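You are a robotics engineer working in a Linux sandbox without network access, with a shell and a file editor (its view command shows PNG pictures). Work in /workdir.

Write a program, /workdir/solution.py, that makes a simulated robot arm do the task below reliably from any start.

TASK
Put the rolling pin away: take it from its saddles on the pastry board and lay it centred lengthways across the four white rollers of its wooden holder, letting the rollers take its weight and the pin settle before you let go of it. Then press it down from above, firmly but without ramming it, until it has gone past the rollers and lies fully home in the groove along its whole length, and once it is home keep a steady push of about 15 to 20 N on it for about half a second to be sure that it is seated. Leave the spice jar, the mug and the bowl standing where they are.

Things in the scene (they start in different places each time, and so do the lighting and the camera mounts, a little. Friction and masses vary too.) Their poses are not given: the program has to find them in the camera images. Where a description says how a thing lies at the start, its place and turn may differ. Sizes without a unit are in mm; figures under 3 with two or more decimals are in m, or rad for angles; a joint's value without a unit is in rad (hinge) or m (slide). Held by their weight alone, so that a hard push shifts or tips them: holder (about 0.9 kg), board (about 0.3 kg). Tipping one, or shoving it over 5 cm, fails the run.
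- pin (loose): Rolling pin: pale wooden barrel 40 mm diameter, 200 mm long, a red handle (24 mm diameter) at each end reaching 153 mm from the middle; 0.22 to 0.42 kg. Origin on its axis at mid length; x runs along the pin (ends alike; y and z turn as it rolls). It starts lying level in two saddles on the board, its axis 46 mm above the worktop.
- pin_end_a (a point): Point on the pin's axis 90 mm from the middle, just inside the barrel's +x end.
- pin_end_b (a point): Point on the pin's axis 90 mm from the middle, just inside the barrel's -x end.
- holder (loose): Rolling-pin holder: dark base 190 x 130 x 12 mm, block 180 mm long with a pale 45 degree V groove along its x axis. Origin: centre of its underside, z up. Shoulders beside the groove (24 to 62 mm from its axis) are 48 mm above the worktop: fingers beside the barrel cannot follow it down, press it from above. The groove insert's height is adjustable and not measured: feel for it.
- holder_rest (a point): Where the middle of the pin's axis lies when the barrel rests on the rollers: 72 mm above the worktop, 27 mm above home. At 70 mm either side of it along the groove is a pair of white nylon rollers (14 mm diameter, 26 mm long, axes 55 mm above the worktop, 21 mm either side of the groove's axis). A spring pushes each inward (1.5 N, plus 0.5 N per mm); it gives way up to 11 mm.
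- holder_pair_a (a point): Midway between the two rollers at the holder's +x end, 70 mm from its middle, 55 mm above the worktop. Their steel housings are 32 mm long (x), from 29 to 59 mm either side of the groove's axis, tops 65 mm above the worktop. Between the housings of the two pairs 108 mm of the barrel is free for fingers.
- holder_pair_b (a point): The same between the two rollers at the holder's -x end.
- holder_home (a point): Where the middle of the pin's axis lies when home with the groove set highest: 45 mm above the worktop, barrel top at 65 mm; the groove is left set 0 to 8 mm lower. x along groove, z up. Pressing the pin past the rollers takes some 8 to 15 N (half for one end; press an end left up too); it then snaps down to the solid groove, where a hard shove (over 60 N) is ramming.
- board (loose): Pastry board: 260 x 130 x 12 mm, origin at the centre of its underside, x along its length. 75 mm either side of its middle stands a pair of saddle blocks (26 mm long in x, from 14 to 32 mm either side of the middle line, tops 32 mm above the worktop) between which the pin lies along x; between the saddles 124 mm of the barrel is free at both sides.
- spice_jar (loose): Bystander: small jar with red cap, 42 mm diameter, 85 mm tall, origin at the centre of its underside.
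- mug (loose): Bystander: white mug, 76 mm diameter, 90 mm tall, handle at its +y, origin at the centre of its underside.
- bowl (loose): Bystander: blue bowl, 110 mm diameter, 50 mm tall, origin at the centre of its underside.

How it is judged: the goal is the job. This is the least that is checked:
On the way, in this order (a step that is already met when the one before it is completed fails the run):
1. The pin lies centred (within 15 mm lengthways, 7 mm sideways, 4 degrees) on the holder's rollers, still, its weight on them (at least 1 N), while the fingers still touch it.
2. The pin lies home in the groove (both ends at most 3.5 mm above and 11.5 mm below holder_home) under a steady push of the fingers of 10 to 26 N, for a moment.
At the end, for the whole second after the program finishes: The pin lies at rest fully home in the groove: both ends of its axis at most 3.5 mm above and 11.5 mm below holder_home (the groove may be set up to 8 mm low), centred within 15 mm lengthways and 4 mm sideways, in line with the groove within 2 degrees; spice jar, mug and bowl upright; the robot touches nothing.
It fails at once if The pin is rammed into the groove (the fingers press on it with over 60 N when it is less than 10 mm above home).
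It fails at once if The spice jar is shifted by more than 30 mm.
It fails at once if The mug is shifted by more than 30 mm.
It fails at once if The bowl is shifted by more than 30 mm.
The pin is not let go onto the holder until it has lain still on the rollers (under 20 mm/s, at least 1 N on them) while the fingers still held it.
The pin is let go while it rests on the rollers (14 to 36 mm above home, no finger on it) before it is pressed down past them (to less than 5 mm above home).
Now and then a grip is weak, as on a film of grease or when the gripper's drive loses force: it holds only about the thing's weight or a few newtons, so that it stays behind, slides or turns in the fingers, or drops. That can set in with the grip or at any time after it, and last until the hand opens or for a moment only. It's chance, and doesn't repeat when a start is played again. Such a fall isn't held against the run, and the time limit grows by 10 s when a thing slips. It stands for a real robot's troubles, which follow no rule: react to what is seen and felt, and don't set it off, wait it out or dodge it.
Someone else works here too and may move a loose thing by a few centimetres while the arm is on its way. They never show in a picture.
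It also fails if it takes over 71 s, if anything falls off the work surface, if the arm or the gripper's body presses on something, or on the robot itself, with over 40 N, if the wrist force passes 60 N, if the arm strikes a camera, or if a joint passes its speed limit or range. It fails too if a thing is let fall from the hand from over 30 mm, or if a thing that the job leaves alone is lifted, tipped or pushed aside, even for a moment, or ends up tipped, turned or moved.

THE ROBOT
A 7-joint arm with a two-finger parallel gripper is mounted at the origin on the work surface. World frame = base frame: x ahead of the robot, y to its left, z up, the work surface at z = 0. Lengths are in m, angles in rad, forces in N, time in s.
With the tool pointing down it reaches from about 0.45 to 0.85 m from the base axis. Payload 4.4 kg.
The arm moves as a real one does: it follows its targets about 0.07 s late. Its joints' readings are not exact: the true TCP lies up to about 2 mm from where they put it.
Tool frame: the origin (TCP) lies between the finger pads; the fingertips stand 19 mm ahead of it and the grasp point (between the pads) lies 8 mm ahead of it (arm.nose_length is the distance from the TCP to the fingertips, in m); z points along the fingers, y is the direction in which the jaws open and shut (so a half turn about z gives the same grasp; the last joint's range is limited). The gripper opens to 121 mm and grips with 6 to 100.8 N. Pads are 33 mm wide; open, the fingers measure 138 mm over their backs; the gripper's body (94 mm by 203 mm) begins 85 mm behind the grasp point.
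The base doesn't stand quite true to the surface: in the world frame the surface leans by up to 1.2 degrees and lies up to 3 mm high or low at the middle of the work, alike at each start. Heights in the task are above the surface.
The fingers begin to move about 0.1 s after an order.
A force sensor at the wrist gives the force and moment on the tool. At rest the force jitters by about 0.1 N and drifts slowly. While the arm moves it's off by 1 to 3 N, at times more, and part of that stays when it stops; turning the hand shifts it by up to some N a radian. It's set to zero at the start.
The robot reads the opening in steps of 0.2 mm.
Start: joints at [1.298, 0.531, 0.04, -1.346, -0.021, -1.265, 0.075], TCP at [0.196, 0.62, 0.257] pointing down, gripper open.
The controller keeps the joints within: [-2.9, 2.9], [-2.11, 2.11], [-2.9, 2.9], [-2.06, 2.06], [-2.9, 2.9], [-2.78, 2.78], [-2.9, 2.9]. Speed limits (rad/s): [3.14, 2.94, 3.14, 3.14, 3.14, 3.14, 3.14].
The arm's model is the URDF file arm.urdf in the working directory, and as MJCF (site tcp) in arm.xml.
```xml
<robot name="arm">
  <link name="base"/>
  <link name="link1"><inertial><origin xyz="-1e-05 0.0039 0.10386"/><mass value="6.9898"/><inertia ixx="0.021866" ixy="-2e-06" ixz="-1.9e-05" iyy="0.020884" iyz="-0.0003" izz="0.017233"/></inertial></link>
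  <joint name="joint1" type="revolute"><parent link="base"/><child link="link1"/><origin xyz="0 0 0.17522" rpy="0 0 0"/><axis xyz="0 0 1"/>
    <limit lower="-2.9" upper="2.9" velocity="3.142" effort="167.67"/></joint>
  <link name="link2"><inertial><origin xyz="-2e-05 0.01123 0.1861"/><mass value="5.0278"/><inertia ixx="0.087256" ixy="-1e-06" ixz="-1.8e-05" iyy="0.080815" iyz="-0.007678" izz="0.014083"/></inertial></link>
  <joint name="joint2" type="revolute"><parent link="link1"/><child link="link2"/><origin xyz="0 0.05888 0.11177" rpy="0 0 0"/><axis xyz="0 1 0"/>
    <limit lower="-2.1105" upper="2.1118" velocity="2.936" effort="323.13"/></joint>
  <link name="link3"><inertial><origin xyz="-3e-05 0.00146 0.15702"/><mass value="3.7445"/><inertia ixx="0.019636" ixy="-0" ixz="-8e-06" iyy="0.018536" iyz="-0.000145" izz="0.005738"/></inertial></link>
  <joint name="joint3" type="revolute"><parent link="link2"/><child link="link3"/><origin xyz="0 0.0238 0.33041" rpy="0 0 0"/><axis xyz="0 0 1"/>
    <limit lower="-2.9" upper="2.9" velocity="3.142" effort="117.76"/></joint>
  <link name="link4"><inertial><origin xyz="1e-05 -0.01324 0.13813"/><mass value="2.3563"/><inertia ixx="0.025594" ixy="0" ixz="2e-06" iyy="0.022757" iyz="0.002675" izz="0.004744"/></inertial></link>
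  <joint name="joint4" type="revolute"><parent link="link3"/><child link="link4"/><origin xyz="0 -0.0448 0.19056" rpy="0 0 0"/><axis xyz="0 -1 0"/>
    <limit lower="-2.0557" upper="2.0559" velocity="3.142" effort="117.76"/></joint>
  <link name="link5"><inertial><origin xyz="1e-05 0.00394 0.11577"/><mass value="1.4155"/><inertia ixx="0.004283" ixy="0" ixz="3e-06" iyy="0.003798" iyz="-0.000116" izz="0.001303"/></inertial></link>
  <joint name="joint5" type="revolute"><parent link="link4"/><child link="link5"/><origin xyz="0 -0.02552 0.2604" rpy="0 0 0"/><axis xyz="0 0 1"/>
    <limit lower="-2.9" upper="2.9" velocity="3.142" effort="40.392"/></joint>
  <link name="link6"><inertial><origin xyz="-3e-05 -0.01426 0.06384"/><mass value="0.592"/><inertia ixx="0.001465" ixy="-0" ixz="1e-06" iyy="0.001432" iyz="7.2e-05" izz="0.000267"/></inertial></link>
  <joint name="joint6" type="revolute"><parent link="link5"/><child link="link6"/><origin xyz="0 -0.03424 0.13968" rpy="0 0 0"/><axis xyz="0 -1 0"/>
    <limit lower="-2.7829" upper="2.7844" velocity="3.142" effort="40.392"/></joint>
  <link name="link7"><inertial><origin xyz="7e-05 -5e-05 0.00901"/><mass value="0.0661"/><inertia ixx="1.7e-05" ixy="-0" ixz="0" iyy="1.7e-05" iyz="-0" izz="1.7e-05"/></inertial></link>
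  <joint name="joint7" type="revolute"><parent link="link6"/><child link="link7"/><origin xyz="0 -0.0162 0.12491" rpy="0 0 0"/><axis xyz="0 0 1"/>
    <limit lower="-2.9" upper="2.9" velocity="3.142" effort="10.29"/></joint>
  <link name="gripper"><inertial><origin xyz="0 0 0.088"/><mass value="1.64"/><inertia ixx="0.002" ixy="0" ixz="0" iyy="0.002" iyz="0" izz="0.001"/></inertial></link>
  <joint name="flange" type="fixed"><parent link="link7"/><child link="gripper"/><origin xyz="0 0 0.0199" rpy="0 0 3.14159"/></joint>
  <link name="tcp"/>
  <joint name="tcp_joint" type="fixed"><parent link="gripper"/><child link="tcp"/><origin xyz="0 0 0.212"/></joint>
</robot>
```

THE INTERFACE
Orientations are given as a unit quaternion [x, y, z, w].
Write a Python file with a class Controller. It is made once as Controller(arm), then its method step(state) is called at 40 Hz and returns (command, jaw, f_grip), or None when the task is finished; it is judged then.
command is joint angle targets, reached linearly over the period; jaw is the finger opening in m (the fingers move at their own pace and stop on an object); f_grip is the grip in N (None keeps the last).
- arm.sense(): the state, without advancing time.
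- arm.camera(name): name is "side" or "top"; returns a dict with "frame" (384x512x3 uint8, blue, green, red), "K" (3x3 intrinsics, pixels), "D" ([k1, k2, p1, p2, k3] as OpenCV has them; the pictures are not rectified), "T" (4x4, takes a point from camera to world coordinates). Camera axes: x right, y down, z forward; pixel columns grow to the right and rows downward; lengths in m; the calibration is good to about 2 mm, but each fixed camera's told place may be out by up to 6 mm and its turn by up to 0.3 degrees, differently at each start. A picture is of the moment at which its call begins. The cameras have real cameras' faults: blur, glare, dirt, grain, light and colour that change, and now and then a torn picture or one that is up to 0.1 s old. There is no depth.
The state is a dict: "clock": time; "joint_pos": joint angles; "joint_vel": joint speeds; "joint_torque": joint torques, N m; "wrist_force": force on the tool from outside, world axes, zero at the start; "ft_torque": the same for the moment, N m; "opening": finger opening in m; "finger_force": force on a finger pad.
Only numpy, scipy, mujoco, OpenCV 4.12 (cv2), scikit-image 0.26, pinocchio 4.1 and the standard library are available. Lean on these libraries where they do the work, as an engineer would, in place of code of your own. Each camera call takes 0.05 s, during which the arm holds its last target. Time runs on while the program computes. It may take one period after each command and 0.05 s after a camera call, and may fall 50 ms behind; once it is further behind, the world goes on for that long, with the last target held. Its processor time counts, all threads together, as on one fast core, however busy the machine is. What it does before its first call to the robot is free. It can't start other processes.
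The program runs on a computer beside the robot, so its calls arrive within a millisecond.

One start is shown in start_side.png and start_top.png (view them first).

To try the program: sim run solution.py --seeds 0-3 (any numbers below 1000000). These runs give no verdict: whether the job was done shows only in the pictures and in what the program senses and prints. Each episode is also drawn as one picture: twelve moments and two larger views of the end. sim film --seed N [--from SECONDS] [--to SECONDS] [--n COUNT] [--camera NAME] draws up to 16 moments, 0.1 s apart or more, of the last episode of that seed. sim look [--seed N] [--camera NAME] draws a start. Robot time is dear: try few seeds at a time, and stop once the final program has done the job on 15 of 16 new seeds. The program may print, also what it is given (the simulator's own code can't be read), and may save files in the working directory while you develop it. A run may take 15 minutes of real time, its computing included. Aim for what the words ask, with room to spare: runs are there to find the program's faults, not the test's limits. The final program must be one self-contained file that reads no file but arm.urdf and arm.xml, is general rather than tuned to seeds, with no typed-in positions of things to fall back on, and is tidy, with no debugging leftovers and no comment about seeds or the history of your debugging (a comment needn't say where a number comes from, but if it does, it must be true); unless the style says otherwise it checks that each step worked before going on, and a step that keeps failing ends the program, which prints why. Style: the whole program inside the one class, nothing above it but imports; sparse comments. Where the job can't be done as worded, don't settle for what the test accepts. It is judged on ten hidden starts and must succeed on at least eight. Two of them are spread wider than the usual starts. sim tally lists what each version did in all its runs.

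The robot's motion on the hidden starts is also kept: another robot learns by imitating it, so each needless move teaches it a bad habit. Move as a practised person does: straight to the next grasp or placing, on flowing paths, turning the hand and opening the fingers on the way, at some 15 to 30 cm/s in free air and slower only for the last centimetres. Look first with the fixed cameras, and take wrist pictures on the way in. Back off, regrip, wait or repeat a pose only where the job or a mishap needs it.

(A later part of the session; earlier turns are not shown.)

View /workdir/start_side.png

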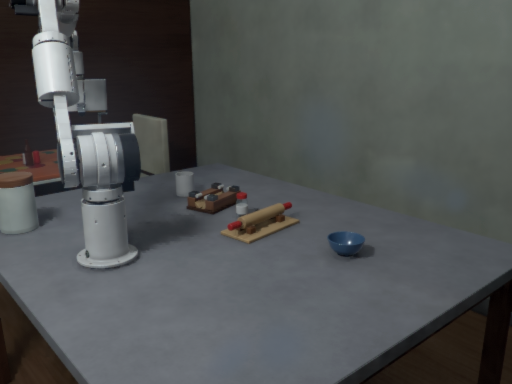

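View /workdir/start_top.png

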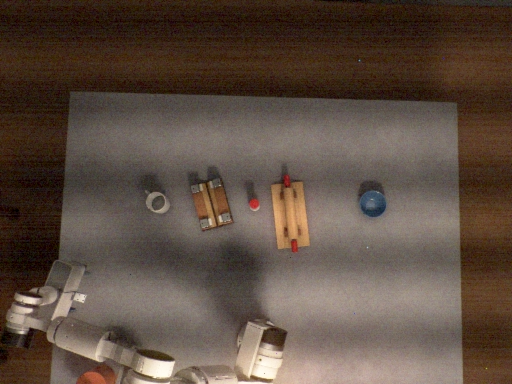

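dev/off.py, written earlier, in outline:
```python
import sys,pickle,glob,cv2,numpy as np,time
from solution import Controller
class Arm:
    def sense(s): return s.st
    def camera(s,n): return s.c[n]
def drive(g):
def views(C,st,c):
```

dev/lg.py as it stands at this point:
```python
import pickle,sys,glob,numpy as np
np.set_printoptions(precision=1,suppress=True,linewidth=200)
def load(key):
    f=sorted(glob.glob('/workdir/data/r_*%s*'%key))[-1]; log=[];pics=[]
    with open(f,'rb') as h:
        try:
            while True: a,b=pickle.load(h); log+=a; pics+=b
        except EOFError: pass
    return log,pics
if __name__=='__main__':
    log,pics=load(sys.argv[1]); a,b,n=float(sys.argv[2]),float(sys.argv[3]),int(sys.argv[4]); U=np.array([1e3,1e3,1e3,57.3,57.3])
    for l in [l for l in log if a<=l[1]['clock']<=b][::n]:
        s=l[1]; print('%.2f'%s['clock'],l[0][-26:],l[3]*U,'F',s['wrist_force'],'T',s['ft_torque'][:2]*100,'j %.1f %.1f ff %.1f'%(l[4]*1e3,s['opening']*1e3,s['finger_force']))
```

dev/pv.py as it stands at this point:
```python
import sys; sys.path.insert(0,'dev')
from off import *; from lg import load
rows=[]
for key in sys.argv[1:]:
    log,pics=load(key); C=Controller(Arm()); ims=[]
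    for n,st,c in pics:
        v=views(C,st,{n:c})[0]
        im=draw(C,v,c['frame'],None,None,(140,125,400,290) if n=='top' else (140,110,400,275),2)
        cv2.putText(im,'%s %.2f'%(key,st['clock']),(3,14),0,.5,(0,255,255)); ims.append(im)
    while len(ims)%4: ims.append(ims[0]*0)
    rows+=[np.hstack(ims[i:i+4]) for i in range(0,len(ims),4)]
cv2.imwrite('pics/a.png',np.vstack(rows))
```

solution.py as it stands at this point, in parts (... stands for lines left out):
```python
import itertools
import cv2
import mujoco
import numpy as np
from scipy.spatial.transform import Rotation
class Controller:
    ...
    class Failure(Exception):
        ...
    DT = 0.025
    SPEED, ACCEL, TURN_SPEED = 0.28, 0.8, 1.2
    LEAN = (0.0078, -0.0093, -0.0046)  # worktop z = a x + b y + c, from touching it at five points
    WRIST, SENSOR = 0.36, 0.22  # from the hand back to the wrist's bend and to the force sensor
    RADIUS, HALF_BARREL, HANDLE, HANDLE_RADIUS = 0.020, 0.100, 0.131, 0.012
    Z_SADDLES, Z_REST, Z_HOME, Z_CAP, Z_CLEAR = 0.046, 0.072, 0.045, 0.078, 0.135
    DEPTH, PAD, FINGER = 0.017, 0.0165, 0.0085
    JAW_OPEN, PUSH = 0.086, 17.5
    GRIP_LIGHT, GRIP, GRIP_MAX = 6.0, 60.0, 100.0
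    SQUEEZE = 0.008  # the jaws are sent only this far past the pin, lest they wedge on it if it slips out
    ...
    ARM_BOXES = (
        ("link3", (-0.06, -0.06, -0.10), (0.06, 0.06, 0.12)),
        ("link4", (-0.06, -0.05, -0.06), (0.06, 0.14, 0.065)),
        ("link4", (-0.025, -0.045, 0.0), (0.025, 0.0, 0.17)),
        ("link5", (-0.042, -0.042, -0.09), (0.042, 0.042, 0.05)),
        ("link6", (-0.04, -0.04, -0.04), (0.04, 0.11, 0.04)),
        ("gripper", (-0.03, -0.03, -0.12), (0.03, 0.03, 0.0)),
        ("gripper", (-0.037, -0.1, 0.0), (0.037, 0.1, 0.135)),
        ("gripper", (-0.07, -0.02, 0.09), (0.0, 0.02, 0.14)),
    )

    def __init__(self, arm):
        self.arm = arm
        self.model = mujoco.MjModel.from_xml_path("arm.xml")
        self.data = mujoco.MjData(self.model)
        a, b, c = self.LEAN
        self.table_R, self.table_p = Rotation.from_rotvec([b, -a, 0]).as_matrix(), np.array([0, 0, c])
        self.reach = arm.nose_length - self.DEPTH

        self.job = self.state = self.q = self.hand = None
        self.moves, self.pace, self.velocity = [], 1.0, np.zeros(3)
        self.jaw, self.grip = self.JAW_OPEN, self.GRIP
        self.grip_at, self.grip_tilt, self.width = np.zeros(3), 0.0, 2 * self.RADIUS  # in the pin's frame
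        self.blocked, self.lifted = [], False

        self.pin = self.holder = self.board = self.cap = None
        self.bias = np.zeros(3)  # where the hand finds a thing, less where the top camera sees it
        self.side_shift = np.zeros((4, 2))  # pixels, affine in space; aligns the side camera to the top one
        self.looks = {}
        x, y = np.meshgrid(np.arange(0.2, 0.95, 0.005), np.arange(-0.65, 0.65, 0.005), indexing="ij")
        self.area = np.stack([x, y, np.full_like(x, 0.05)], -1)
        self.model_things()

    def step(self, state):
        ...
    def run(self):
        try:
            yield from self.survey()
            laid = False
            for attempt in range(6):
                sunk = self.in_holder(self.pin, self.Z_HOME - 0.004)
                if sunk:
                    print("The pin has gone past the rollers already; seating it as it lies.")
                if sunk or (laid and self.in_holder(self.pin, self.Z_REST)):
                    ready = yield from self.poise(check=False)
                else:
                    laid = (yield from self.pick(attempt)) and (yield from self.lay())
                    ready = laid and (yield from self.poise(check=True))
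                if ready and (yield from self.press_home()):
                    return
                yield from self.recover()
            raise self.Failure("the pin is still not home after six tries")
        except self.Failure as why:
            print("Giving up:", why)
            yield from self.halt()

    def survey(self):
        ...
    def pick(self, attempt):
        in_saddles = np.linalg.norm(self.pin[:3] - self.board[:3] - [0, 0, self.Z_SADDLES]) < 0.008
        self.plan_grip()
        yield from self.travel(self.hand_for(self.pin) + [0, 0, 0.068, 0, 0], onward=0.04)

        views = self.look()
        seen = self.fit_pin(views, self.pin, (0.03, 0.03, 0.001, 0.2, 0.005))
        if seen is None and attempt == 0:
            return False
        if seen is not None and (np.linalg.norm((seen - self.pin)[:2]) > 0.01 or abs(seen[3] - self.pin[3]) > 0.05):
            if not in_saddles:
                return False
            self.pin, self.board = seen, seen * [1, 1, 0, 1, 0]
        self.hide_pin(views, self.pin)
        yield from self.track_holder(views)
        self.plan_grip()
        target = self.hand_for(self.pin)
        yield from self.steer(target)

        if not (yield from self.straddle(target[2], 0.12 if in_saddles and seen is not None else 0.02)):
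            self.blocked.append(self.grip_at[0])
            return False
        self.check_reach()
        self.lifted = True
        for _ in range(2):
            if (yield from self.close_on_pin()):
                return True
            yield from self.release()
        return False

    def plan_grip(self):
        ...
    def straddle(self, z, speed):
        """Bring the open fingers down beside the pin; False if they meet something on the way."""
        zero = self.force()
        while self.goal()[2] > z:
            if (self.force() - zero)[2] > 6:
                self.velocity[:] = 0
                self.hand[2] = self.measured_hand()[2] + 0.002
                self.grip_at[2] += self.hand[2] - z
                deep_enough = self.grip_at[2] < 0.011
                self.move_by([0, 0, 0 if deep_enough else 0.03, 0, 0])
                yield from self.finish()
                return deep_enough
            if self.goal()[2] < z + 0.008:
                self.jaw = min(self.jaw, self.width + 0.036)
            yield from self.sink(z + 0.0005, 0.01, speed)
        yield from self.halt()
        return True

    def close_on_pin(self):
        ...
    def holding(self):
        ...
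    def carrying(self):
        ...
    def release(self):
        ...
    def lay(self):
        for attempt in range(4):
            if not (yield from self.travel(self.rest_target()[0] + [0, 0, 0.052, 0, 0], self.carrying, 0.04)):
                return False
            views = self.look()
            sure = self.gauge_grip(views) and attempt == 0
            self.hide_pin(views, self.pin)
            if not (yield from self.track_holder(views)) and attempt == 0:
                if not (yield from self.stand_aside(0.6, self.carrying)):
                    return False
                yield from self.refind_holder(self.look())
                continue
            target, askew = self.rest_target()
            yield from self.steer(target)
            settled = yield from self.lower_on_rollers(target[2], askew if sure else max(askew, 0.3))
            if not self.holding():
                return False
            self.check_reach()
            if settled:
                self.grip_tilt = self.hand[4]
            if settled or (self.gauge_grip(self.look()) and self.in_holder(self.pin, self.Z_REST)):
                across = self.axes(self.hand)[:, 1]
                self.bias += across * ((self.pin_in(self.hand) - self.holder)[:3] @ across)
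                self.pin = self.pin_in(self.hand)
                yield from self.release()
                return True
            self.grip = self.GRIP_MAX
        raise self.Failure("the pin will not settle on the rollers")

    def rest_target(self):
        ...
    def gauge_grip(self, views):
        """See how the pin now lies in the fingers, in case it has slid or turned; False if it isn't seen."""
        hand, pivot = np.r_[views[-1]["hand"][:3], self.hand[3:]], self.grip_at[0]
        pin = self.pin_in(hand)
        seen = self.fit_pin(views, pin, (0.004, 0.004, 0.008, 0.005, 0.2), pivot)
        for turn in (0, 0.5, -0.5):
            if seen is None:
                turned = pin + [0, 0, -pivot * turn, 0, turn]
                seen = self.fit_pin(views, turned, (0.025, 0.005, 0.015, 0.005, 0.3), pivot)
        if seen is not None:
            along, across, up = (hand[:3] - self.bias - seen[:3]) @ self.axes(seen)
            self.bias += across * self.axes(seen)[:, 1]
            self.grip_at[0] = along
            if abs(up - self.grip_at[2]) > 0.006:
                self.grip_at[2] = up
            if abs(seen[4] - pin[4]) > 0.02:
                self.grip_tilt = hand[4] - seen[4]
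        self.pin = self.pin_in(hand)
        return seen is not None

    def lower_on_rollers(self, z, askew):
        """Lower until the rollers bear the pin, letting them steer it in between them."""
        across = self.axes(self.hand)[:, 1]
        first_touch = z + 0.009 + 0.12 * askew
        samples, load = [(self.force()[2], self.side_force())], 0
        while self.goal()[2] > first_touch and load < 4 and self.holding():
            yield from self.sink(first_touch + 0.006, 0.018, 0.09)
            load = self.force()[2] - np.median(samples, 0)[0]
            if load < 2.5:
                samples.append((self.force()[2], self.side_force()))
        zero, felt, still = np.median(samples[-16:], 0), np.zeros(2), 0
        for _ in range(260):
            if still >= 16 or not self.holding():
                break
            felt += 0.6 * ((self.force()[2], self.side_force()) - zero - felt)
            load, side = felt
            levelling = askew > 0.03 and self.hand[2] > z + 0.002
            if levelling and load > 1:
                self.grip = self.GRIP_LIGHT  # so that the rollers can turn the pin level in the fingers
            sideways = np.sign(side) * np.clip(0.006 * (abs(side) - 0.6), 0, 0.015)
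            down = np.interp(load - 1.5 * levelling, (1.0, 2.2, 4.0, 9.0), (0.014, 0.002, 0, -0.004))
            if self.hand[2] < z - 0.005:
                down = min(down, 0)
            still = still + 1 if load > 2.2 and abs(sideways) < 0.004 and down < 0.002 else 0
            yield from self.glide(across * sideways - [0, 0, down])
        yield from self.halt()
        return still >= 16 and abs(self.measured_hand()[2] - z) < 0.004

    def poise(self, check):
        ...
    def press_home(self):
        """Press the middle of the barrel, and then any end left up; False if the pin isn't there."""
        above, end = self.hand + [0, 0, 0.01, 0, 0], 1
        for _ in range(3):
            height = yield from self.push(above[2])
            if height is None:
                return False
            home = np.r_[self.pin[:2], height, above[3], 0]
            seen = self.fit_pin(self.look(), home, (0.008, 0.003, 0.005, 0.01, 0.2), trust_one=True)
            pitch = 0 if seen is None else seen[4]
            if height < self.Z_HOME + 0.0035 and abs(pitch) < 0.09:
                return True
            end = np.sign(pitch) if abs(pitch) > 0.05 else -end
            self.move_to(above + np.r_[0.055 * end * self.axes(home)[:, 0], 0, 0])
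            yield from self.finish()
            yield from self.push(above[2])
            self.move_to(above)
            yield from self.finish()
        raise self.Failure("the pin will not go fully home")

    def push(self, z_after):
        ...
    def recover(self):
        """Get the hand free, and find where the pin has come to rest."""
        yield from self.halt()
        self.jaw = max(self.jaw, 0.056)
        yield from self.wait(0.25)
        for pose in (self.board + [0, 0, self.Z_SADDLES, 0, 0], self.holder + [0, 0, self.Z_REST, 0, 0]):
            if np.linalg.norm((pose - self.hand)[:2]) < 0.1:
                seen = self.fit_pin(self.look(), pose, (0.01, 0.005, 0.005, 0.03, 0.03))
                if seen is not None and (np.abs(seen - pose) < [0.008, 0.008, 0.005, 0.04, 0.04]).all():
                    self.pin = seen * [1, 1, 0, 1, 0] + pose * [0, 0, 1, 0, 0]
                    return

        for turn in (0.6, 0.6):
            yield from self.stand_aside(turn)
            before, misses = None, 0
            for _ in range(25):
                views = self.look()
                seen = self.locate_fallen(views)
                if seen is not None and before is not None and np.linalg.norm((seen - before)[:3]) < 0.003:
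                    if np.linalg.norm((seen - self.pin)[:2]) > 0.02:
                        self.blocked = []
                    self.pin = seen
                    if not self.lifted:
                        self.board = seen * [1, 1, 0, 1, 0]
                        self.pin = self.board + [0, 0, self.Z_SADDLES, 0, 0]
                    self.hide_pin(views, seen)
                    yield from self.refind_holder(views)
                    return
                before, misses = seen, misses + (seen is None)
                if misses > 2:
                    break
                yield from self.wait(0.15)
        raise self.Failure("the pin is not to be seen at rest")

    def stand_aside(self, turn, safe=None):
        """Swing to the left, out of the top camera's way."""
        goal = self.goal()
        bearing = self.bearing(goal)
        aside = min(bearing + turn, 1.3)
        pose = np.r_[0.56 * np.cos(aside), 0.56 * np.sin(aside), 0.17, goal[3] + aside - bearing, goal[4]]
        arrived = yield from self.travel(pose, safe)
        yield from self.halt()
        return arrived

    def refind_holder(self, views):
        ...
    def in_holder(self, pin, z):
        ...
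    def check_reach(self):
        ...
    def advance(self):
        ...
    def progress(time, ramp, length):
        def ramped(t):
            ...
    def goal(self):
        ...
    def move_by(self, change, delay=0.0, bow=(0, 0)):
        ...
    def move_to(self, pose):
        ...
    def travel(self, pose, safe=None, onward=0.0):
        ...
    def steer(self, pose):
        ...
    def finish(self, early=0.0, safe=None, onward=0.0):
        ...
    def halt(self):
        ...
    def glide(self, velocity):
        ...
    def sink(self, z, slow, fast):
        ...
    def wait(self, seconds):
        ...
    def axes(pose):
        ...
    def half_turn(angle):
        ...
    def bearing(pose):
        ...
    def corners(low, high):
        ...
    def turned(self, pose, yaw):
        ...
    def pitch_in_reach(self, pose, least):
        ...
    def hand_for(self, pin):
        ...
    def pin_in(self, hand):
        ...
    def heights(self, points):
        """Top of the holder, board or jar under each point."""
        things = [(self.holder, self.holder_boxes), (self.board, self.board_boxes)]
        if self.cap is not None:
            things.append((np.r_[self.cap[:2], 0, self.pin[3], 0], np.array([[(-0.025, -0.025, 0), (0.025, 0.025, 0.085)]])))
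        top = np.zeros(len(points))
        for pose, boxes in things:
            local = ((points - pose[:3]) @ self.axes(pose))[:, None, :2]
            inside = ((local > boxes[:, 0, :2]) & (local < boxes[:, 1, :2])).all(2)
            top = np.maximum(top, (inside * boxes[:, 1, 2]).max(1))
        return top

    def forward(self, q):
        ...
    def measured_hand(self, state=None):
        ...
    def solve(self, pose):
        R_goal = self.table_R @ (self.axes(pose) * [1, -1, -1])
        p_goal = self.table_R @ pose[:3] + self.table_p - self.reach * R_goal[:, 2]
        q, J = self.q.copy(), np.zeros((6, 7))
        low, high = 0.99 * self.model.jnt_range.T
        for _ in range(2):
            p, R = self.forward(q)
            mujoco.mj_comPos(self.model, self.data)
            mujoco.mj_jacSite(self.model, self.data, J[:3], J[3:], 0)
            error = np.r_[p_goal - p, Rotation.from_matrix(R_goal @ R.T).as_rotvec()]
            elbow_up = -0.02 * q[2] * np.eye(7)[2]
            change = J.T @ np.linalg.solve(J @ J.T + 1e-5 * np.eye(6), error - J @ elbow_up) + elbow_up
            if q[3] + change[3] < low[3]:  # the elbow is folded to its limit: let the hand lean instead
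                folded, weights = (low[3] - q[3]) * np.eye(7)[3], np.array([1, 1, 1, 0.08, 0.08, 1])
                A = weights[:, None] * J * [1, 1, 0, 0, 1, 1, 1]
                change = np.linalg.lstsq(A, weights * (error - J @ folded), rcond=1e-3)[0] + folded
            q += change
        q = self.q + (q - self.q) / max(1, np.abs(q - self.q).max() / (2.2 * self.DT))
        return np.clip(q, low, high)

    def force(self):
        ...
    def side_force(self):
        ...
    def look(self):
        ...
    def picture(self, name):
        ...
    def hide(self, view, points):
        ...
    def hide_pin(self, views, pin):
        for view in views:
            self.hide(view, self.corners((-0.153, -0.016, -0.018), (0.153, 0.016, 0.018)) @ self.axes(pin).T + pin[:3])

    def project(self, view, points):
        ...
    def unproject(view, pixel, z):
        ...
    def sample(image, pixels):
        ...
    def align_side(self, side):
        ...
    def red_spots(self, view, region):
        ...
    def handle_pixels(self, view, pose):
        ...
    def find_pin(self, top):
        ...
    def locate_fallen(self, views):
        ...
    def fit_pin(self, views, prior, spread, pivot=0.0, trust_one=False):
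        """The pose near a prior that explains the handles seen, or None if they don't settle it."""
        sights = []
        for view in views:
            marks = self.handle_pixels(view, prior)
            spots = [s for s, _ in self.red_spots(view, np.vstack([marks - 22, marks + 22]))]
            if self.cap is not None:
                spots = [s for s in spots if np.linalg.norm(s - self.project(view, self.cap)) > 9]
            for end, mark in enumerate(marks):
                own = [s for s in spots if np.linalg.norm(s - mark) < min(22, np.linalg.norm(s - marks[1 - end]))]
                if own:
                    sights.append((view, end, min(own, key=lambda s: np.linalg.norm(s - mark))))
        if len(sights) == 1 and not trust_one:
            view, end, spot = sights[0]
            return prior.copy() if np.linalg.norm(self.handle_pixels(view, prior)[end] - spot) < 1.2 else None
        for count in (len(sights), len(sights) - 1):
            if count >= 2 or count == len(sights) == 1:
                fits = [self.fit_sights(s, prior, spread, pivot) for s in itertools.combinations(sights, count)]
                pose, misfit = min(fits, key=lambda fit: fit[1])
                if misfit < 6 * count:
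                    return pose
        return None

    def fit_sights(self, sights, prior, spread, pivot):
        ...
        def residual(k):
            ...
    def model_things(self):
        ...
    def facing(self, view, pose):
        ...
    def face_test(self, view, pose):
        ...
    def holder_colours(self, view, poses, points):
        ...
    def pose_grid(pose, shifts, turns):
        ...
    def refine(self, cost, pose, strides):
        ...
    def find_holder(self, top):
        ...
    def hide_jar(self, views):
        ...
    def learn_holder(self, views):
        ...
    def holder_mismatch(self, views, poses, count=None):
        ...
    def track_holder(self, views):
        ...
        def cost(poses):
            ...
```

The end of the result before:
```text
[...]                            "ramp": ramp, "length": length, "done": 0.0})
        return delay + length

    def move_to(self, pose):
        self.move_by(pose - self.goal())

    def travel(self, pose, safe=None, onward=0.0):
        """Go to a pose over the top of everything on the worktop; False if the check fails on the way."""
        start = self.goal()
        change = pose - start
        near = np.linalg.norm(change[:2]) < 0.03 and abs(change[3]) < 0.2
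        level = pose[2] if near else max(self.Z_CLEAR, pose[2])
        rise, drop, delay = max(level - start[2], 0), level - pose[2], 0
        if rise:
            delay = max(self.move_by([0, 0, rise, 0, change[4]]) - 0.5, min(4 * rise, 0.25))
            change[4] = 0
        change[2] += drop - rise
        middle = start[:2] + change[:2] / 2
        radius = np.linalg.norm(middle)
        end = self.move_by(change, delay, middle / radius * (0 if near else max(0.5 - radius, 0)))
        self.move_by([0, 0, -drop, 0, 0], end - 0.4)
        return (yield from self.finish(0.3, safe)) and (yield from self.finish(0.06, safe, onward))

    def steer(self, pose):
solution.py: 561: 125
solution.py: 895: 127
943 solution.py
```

```bash
cd /workdir; python - <<'E'
s=open('solution.py').read()
def rep(a,b):
    global s
    assert s.count(a)==1,a
    s=s.replace(a,b)
rep("if (self.force() - zero)[2] > 6:","if (self.force() - zero)[2] > 9:")
rep("""            load = self.force()[2] - np.median(samples, 0)[0]
            if load < 2.5:""","""            load = self.force()[2] - np.median(samples, 0)[0] if len(samples) > 4 else 0
            if load < 2.5:""")
rep("""        self.grip_at, self.grip_tilt, self.width = np.zeros(3), 0.0, 2 * self.RADIUS  # in the pin's frame
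        self.blocked, self.lifted = [], False
""","""        self.grip_at, self.grip_tilt = np.zeros(3), 0.0  # the hand's place and pitch in the pin's frame
        self.width, self.blocked, self.lifted = 2 * self.RADIUS, [], False
""")
rep("""                    return
                yield from self.recover()
""","""                    return
                print("The pin is not where it should be; looking for it again.")
                yield from self.recover()
""")
rep("""abs(pitch) < 0.09:
                return True
""","""abs(pitch) < 0.09:
                print(f"The pin is home, its axis {1000 * height:.1f} mm above the worktop.")
                return True
""")
rep("""            things.append((np.r_[self.cap[:2], 0, self.pin[3], 0], np.array([[(-0.025, -0.025, 0), (0.025, 0.025, 0.085)]])))
""","""            jar = np.array([[(-0.025, -0.025, 0), (0.025, 0.025, 0.085)]])
            things.append((np.r_[self.cap[:2], 0, self.pin[3], 0], jar))
""")
rep("""        for view in views:
            if self.cap is not None and np.linalg.norm(view["eye"] - self.cap) < np.linalg.norm(view["eye"] - self.holder[:3]):
""","""        for view in views if self.cap is not None else ():
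            if np.linalg.norm(view["eye"] - self.cap) < np.linalg.norm(view["eye"] - self.holder[:3]):
""")
rep("        for turn in (0.6, 0.6):\n            yield from self.stand_aside(turn)","        for _ in range(2):\n            yield from self.stand_aside()")
rep("def stand_aside(self, turn, safe=None)","def stand_aside(self, safe=None)")
rep("min(bearing + turn, 1.3)","min(bearing + 0.6, 1.3)")
rep("stand_aside(0.6, self.carrying)","stand_aside(self.carrying)")
rep("""                turned = pin + [0, 0, -pivot * turn, 0, turn]
                seen = self.fit_pin(views, turned,""","""                guess = pin + [0, 0, -pivot * turn, 0, turn]
                seen = self.fit_pin(views, guess,""")
open('solution.py','w').write(s)
E
sim run solution.py --seeds 2000-2007 | grep -v -e printed | sed 's/(forces.*limit)//'
```

```text
seed 2000: ran (15.25 s)
  peaks : {'wrist_N': 18.66, 'joint_speed': 0.2}; upsets: ['holder was moved 18 mm at 1.8 s']
    The pin is home, its axis 40.6 mm above the worktop.
seed 2001: ran (16.82 s)
  peaks : {'wrist_N': 18.19, 'joint_speed': 0.22}
    The pin is home, its axis 37.3 mm above the worktop.
seed 2002: ran (15.05 s)
  peaks : {'wrist_N': 18.47, 'joint_speed': 0.22}
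    The pin is home, its axis 42.3 mm above the worktop.
seed 2003: ran (16.42 s)
  peaks : {'wrist_N': 16.08, 'joint_speed': 0.2}
    The pin is home, its axis 36.9 mm above the worktop.
seed 2004: ran (15.15 s)
  peaks : {'wrist_N': 18.02, 'joint_speed': 0.26}; upsets: ['holder was moved 35 mm at 1.6 s']
    The pin is home, its axis 40.8 mm above the worktop.
seed 2005: ran (15.7 s)
  peaks : {'wrist_N': 19.05, 'joint_speed': 0.17}; upsets: ['holder was moved 27 mm at 5.9 s']
    The pin is home, its axis 42.6 mm above the worktop.
seed 2006: ran (14.92 s)
  peaks : {'wrist_N': 18.44, 'joint_speed': 0.2}; upsets: ['holder was moved 24 mm at 5.6 s']
    The pin is home, its axis 41.4 mm above the worktop.
seed 2007: ran (15.8 s)
  peaks : {'wrist_N': 19.41, 'joint_speed': 0.25}; upsets: ['holder was moved 34 mm at 2.0 s']
    The pin is home, its axis 42.3 mm above the worktop.
seed 2000 drawn, picture: /workdir/pics/film_64_2000.png
seed 2001 drawn, picture: /workdir/pics/film_64_2001.png
seed 2002 drawn, picture: /workdir/pics/film_64_2002.png
seed 2003 drawn, picture: /workdir/pics/film_64_2003.png
seed 2004 drawn, picture: /workdir/pics/film_64_2004.png
seed 2005 drawn, picture: /workdir/pics/film_64_2005.png
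seed 2006 drawn, picture: /workdir/pics/film_64_2006.png
seed 2007 drawn, picture: /workdir/pics/film_64_2007.png
8 run
```

```bash
cd /workdir; sim run solution.py --seeds 2008-2015 | grep -v -e printed -e drawn | sed 's/(forces.*limit)//'; python - <<'E'
import cv2,glob,numpy as np
ims=[]
for s in range(2000,2016):
    im=cv2.imread(glob.glob('pics/film_*_%d.png'%s)[0]); c=cv2.resize(im[675+165:675+325,600+170:600+460],None,fx=1.72,fy=1.72,interpolation=cv2.INTER_CUBIC)
    c=(c*min(2.5,120/c.mean())).clip(0,255).astype(np.uint8); cv2.putText(c,str(s),(4,18),0,.6,(0,255,255),2); ims.append(c)
cv2.imwrite('pics/a.png',np.vstack([np.hstack(ims[i:i+4]) for i in range(0,16,4)]))
E
```

View /workdir/pics/a.png

```text
seed 2008: ran (15.62 s)
  peaks : {'wrist_N': 18.05, 'joint_speed': 0.2}
    The pin is home, its axis 37.6 mm above the worktop.
seed 2009: ran (14.92 s)
  peaks : {'wrist_N': 18.93, 'joint_speed': 0.28}; upsets: ['holder was moved 31 mm at 5.4 s']
    The pin is home, its axis 38.9 mm above the worktop.
seed 2010: ran (14.97 s)
  peaks : {'wrist_N': 18.14, 'joint_speed': 0.25}
    The pin is home, its axis 40.1 mm above the worktop.
seed 2011: ran (15.22 s)
  peaks : {'wrist_N': 17.81, 'joint_speed': 0.19}; upsets: ['holder was moved 30 mm at 2.2 s']
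    The pin is home, its axis 42.5 mm above the worktop.
seed 2012: ran (14.77 s)
  peaks : {'wrist_N': 19.89, 'joint_speed': 0.17}
    The pin is home, its axis 37.3 mm above the worktop.
seed 2013: ran (14.87 s)
  peaks : {'wrist_N': 17.49, 'joint_speed': 0.22}; upsets: ['holder was moved 24 mm at 2.0 s']
    The pin is home, its axis 42.0 mm above the worktop.
seed 2014: ran (15.02 s)
  peaks : {'wrist_N': 18.6, 'joint_speed': 0.17}; upsets: ['holder was moved 28 mm at 5.4 s']
    The pin is home, its axis 39.0 mm above the worktop.
seed 2015: ran (15.72 s)
  peaks : {'wrist_N': 18.48, 'joint_speed': 0.23}; upsets: ['holder was moved 31 mm at 1.8 s']
    The pin is home, its axis 38.2 mm above the worktop.
8 run
```

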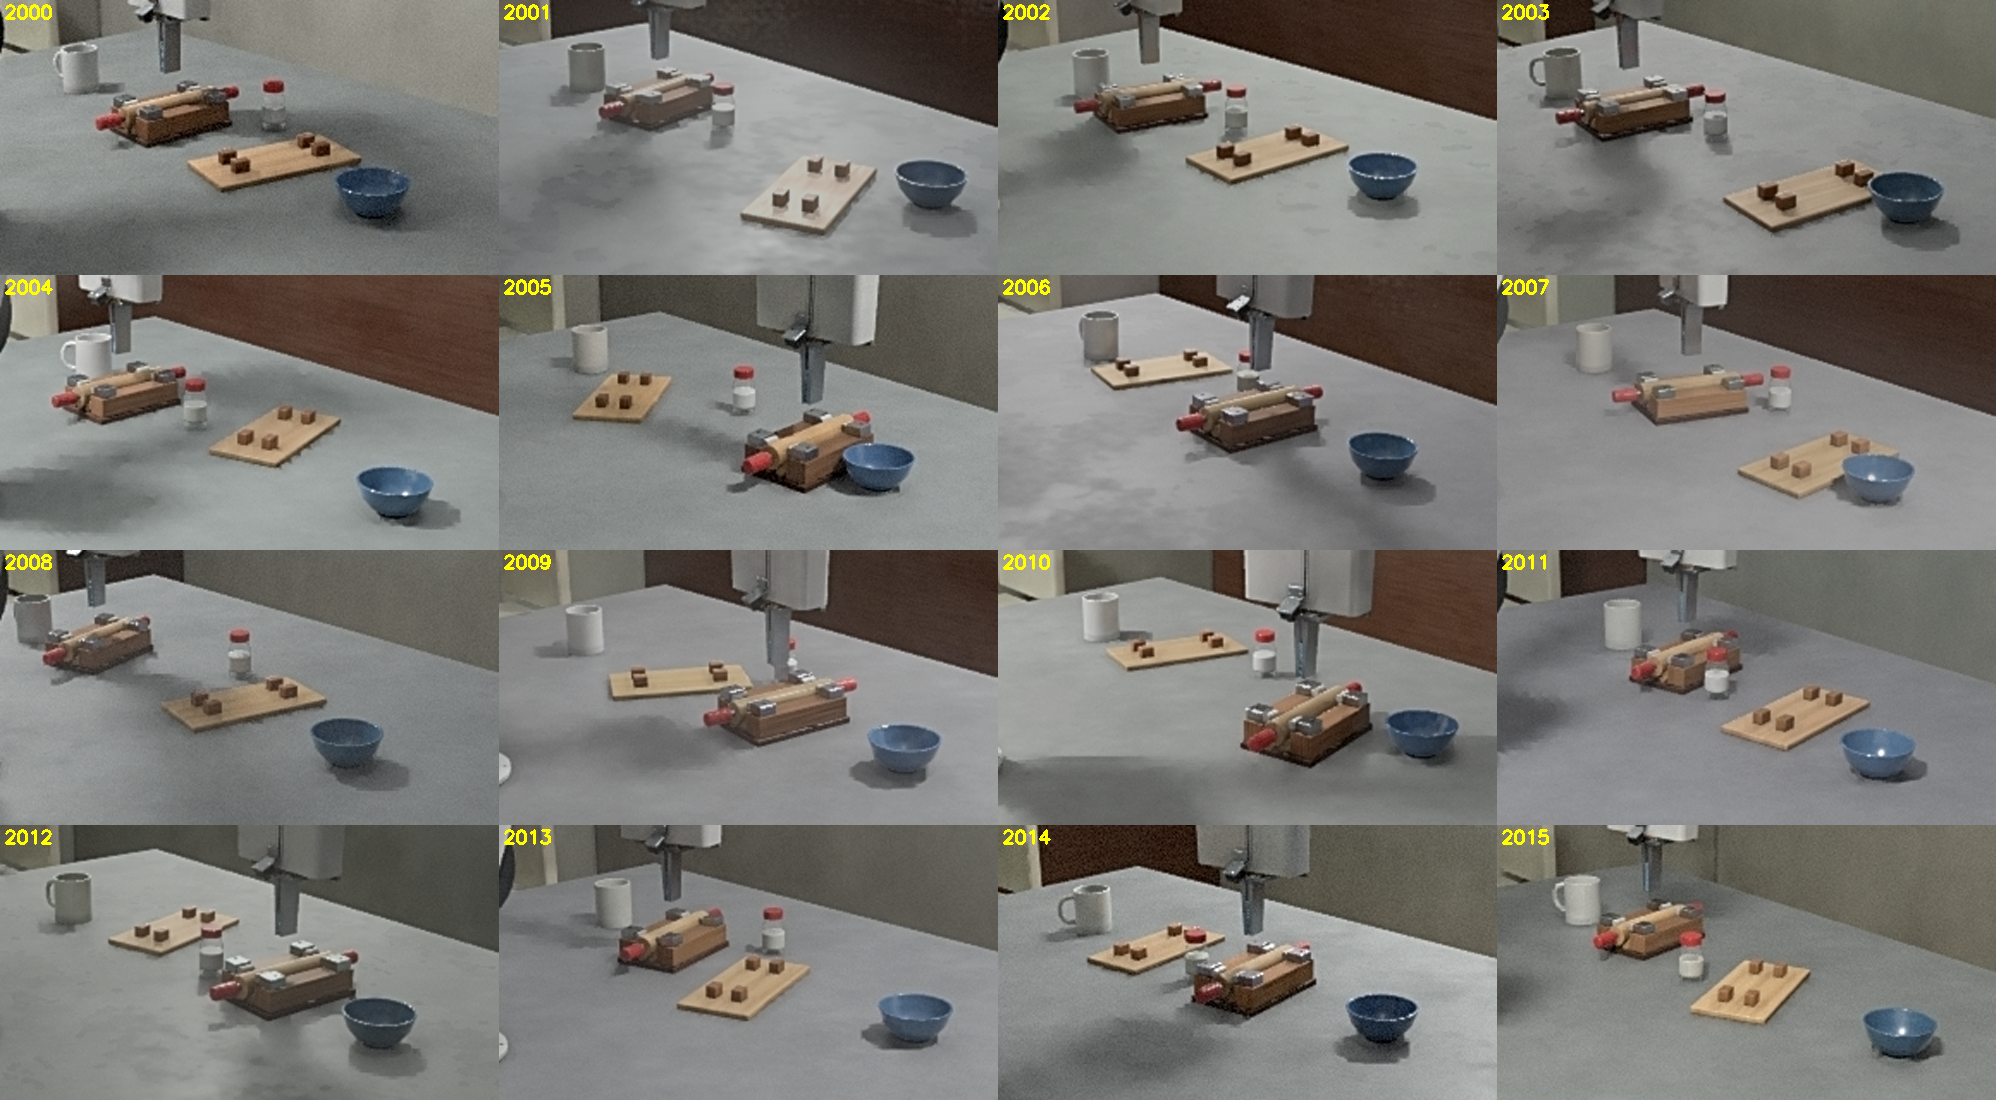

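```bash
cd /workdir; sim tally solution.py | tail -8; grep -n -i -e 'print(' -e seed -e 'open(' solution.py; python - <<'E'
import ast,re
s=open('solution.py').read(); t=ast.parse(s); print([type(n).__name__ for n in t.body])
print('unused:',[n for n in re.findall(r'def (\w+)',s)+re.findall(r'\b[A-Z][A-Z_]{2,}\b',s[:s.index('def __init__')]) if not re.search(r'self\.%s\b'%n,s)])
E
```

```text
version 17, dev/logged.py: 1 runs, on seeds 106; peak wrist force 18 N, highest fall 0 mm, largest shift of a thing to be left alone 3 mm
version 18, dev/logged.py: 1 runs, on seeds 104; peak wrist force 4 N, highest fall 26 mm, largest shift of a thing to be left alone 8 mm
version 19, dev/logged.py: 1 runs, on seeds 107; peak wrist force 18 N, highest fall 66 mm, largest shift of a thing to be left alone 127 mm
version 20, dev/logged.py: 1 runs, on seeds 102; peak wrist force 20 N, highest fall 74 mm, largest shift of a thing to be left alone 2 mm
version 21, dev/logged.py: 1 runs, on seeds 106; peak wrist force 20 N, highest fall 1 mm, largest shift of a thing to be left alone 3 mm
version 22, dev/logged.py: 1 runs, on seeds 104; peak wrist force 18 N, highest fall 26 mm, largest shift of a thing to be left alone 8 mm
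version 23, dev/logged.py: 1 runs, on seeds 102; peak wrist force 21 N, highest fall 74 mm, largest shift of a thing to be left alone 2 mm
version 24, solution.py as it stands: 16 runs, on seeds 2000-2015; peak wrist force 20 N, highest fall 3 mm, largest shift of a thing to be left alone 3 mm
88:                    print("The pin has gone past the rollers already; seating it as it lies.")
96:                print("The pin is not where it should be; looking for it again.")
100:            print("Giving up:", why)
340:                print(f"The pin is home, its axis {1000 * height:.1f} mm above the worktop.")
['Import', 'Import', 'Import', 'Import', 'ImportFrom', 'ClassDef']
unused: ['__init__', 'step', 'ramped', 'residual', 'cost']
```

```bash
cd /workdir; sim tally | cut -c1-200; sim film --seed 107 --from 4.9 --to 8.2 --n 12 --camera side
```

```text
versions 1-12: 38 runs
version 13, dev/logged.py: 1 runs, on seeds 9; peak wrist force 18 N, highest fall 15 mm, largest shift of a thing to be left alone 1 mm
version 14, dev/logged.py: 1 runs, on seeds 11; peak wrist force 18 N, highest fall 2 mm, largest shift of a thing to be left alone 2 mm
version 15, dev/logged.py: 1 runs, on seeds 10; peak wrist force 18 N, highest fall 1 mm, largest shift of a thing to be left alone 1 mm
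version 16, dev/logged.py: 8 runs, on seeds 100-107; peak wrist force 19 N, highest fall 3 mm, largest shift of a thing to be left alone 3 mm
version 17, dev/logged.py: 1 runs, on seeds 106; peak wrist force 18 N, highest fall 0 mm, largest shift of a thing to be left alone 3 mm
version 18, dev/logged.py: 1 runs, on seeds 104; peak wrist force 4 N, highest fall 26 mm, largest shift of a thing to be left alone 8 mm
version 19, dev/logged.py: 1 runs, on seeds 107; peak wrist force 18 N, highest fall 66 mm, largest shift of a thing to be left alone 127 mm
version 20, dev/logged.py: 1 runs, on seeds 102; peak wrist force 20 N, highest fall 74 mm, largest shift of a thing to be left alone 2 mm
version 21, dev/logged.py: 1 runs, on seeds 106; peak wrist force 20 N, highest fall 1 mm, largest shift of a thing to be left alone 3 mm
version 22, dev/logged.py: 1 runs, on seeds 104; peak wrist force 18 N, highest fall 26 mm, largest shift of a thing to be left alone 8 mm
version 23, dev/logged.py: 1 runs, on seeds 102; peak wrist force 21 N, highest fall 74 mm, largest shift of a thing to be left alone 2 mm
version 24, solution.py as it stands: 16 runs, on seeds 2000-2015; peak wrist force 20 N, highest fall 3 mm, largest shift of a thing to be left alone 3 mm
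picture: /workdir/pics/part_0_107.png
```

View /workdir/pics/part_0_107.png

```bash
cd /workdir; cat > dev/sh.py <<'E'
import sys; sys.path.insert(0,'dev')
from off import *; from lg import load
rows=[]
for key in sys.argv[1:]:
    log,pics=load(key); T=[p[2]['frame'].astype(np.float32) for p in pics if p[0]=='top']; a,b=T[0],T[-1]
    n=lambda f:(f/np.median(f[150:260,140:400].reshape(-1,3),0))[140:270,130:410]
    rows.append(np.hstack([n(a)*110,n(b)*110,128+(n(a)-n(b))*200]))
cv2.imwrite('pics/a.png',cv2.resize(np.vstack(rows).clip(0,255).astype(np.uint8),None,fx=2.3,fy=2.3,interpolation=cv2.INTER_CUBIC))
E
python dev/sh.py 948551077839 998529144066 975088352500 849624712812
```

View /workdir/pics/a.png

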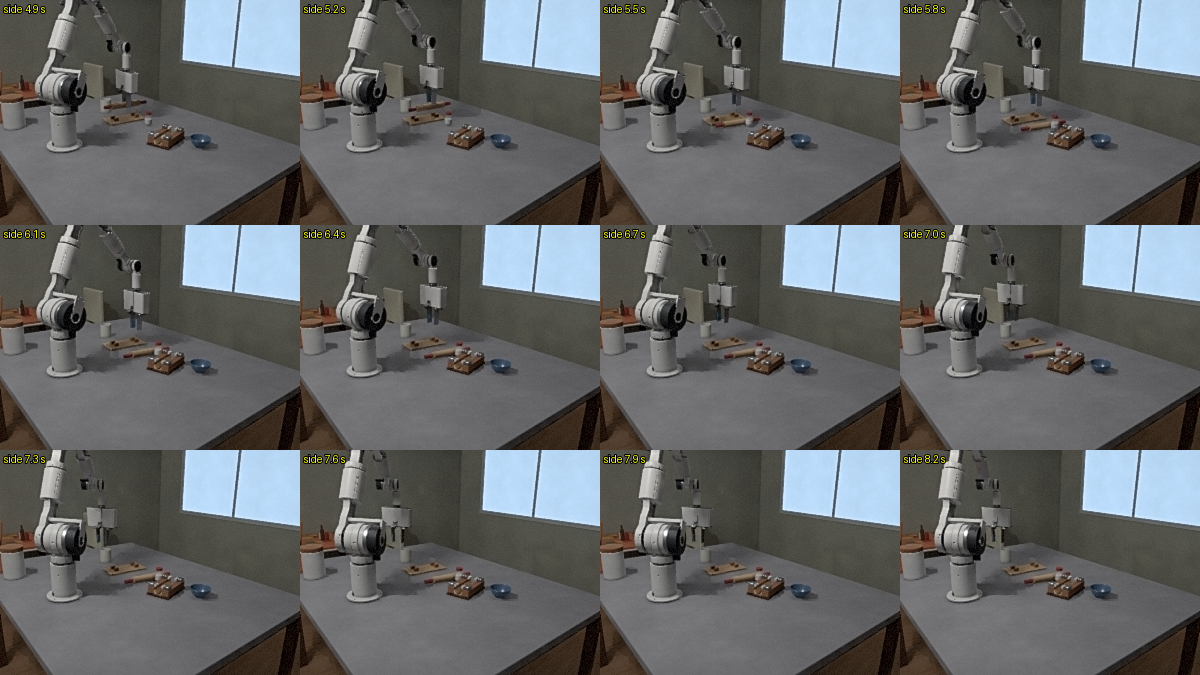

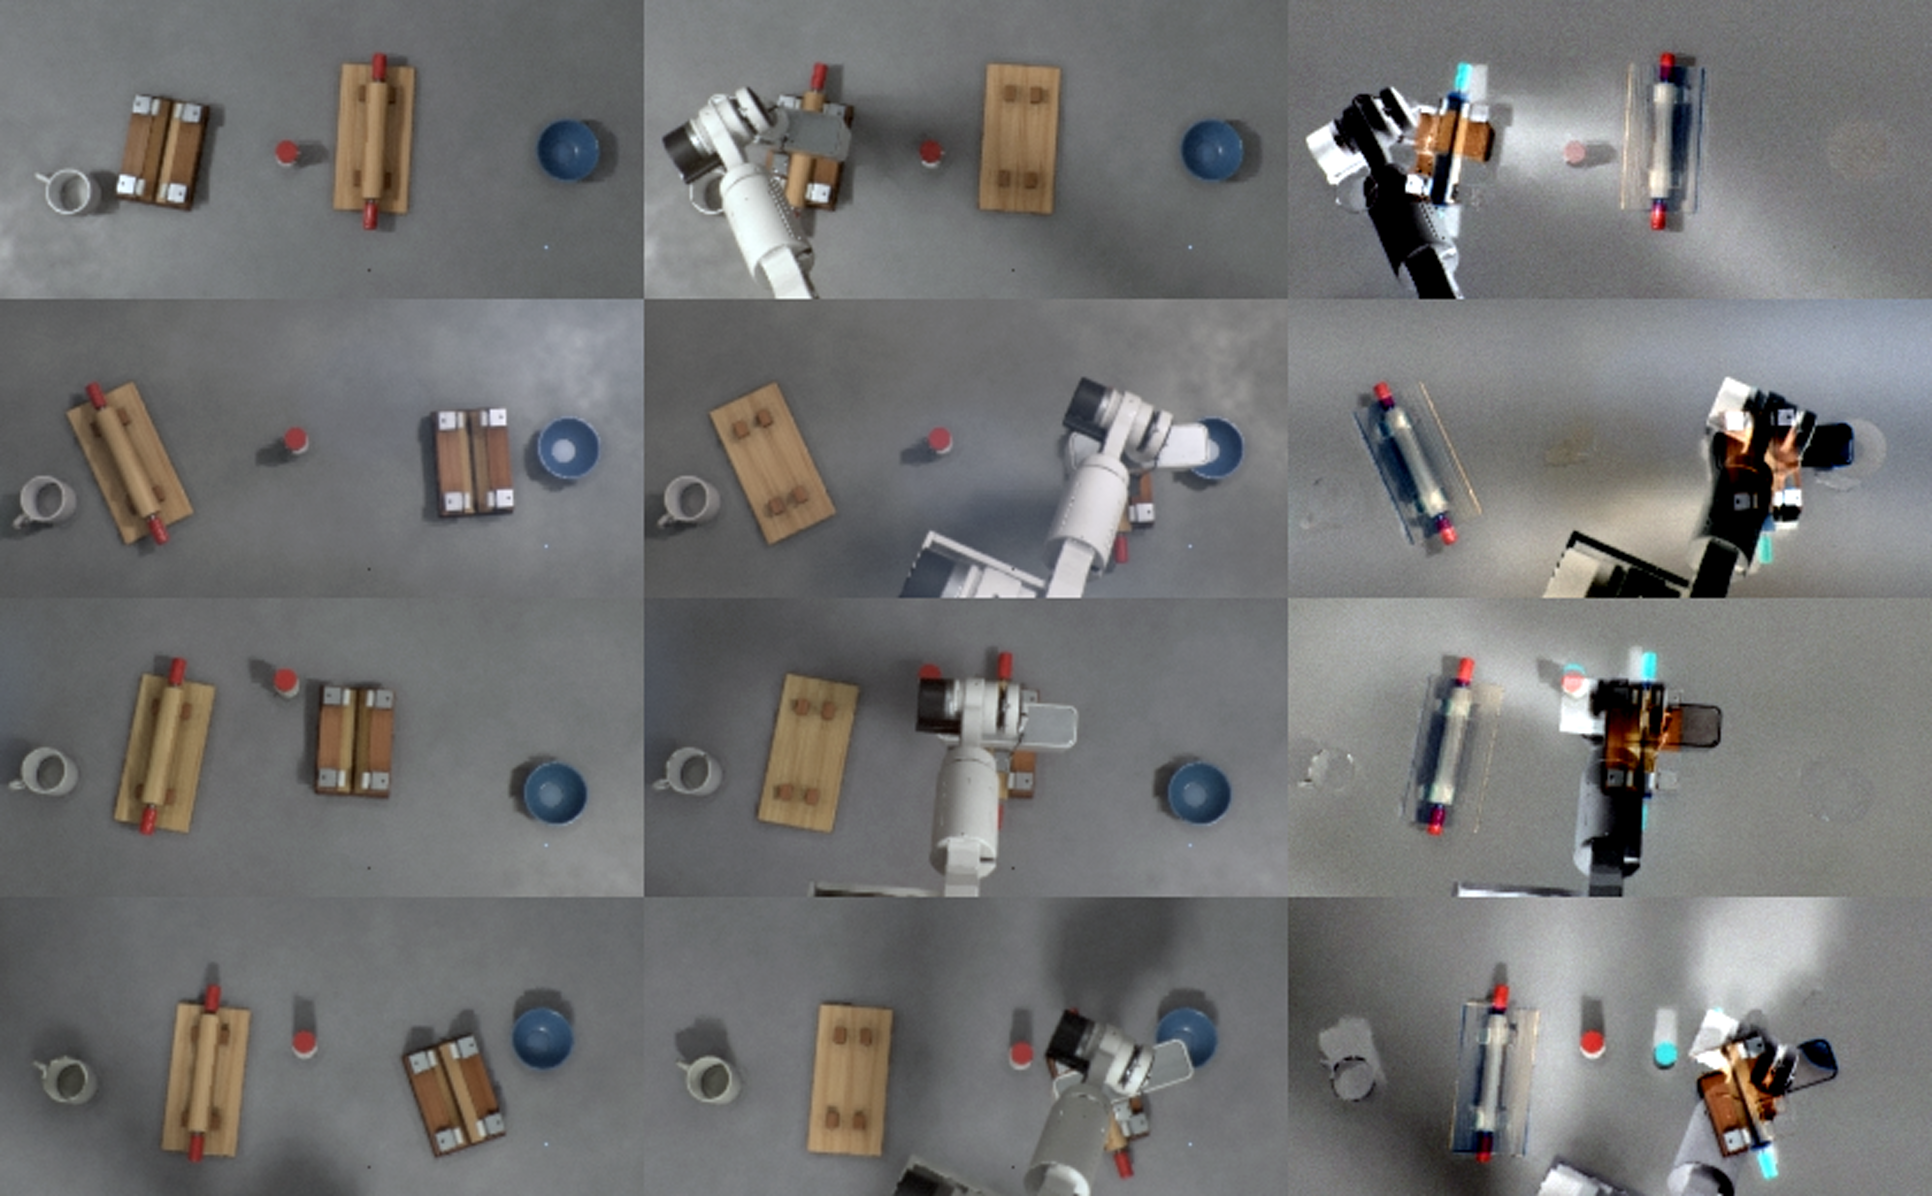

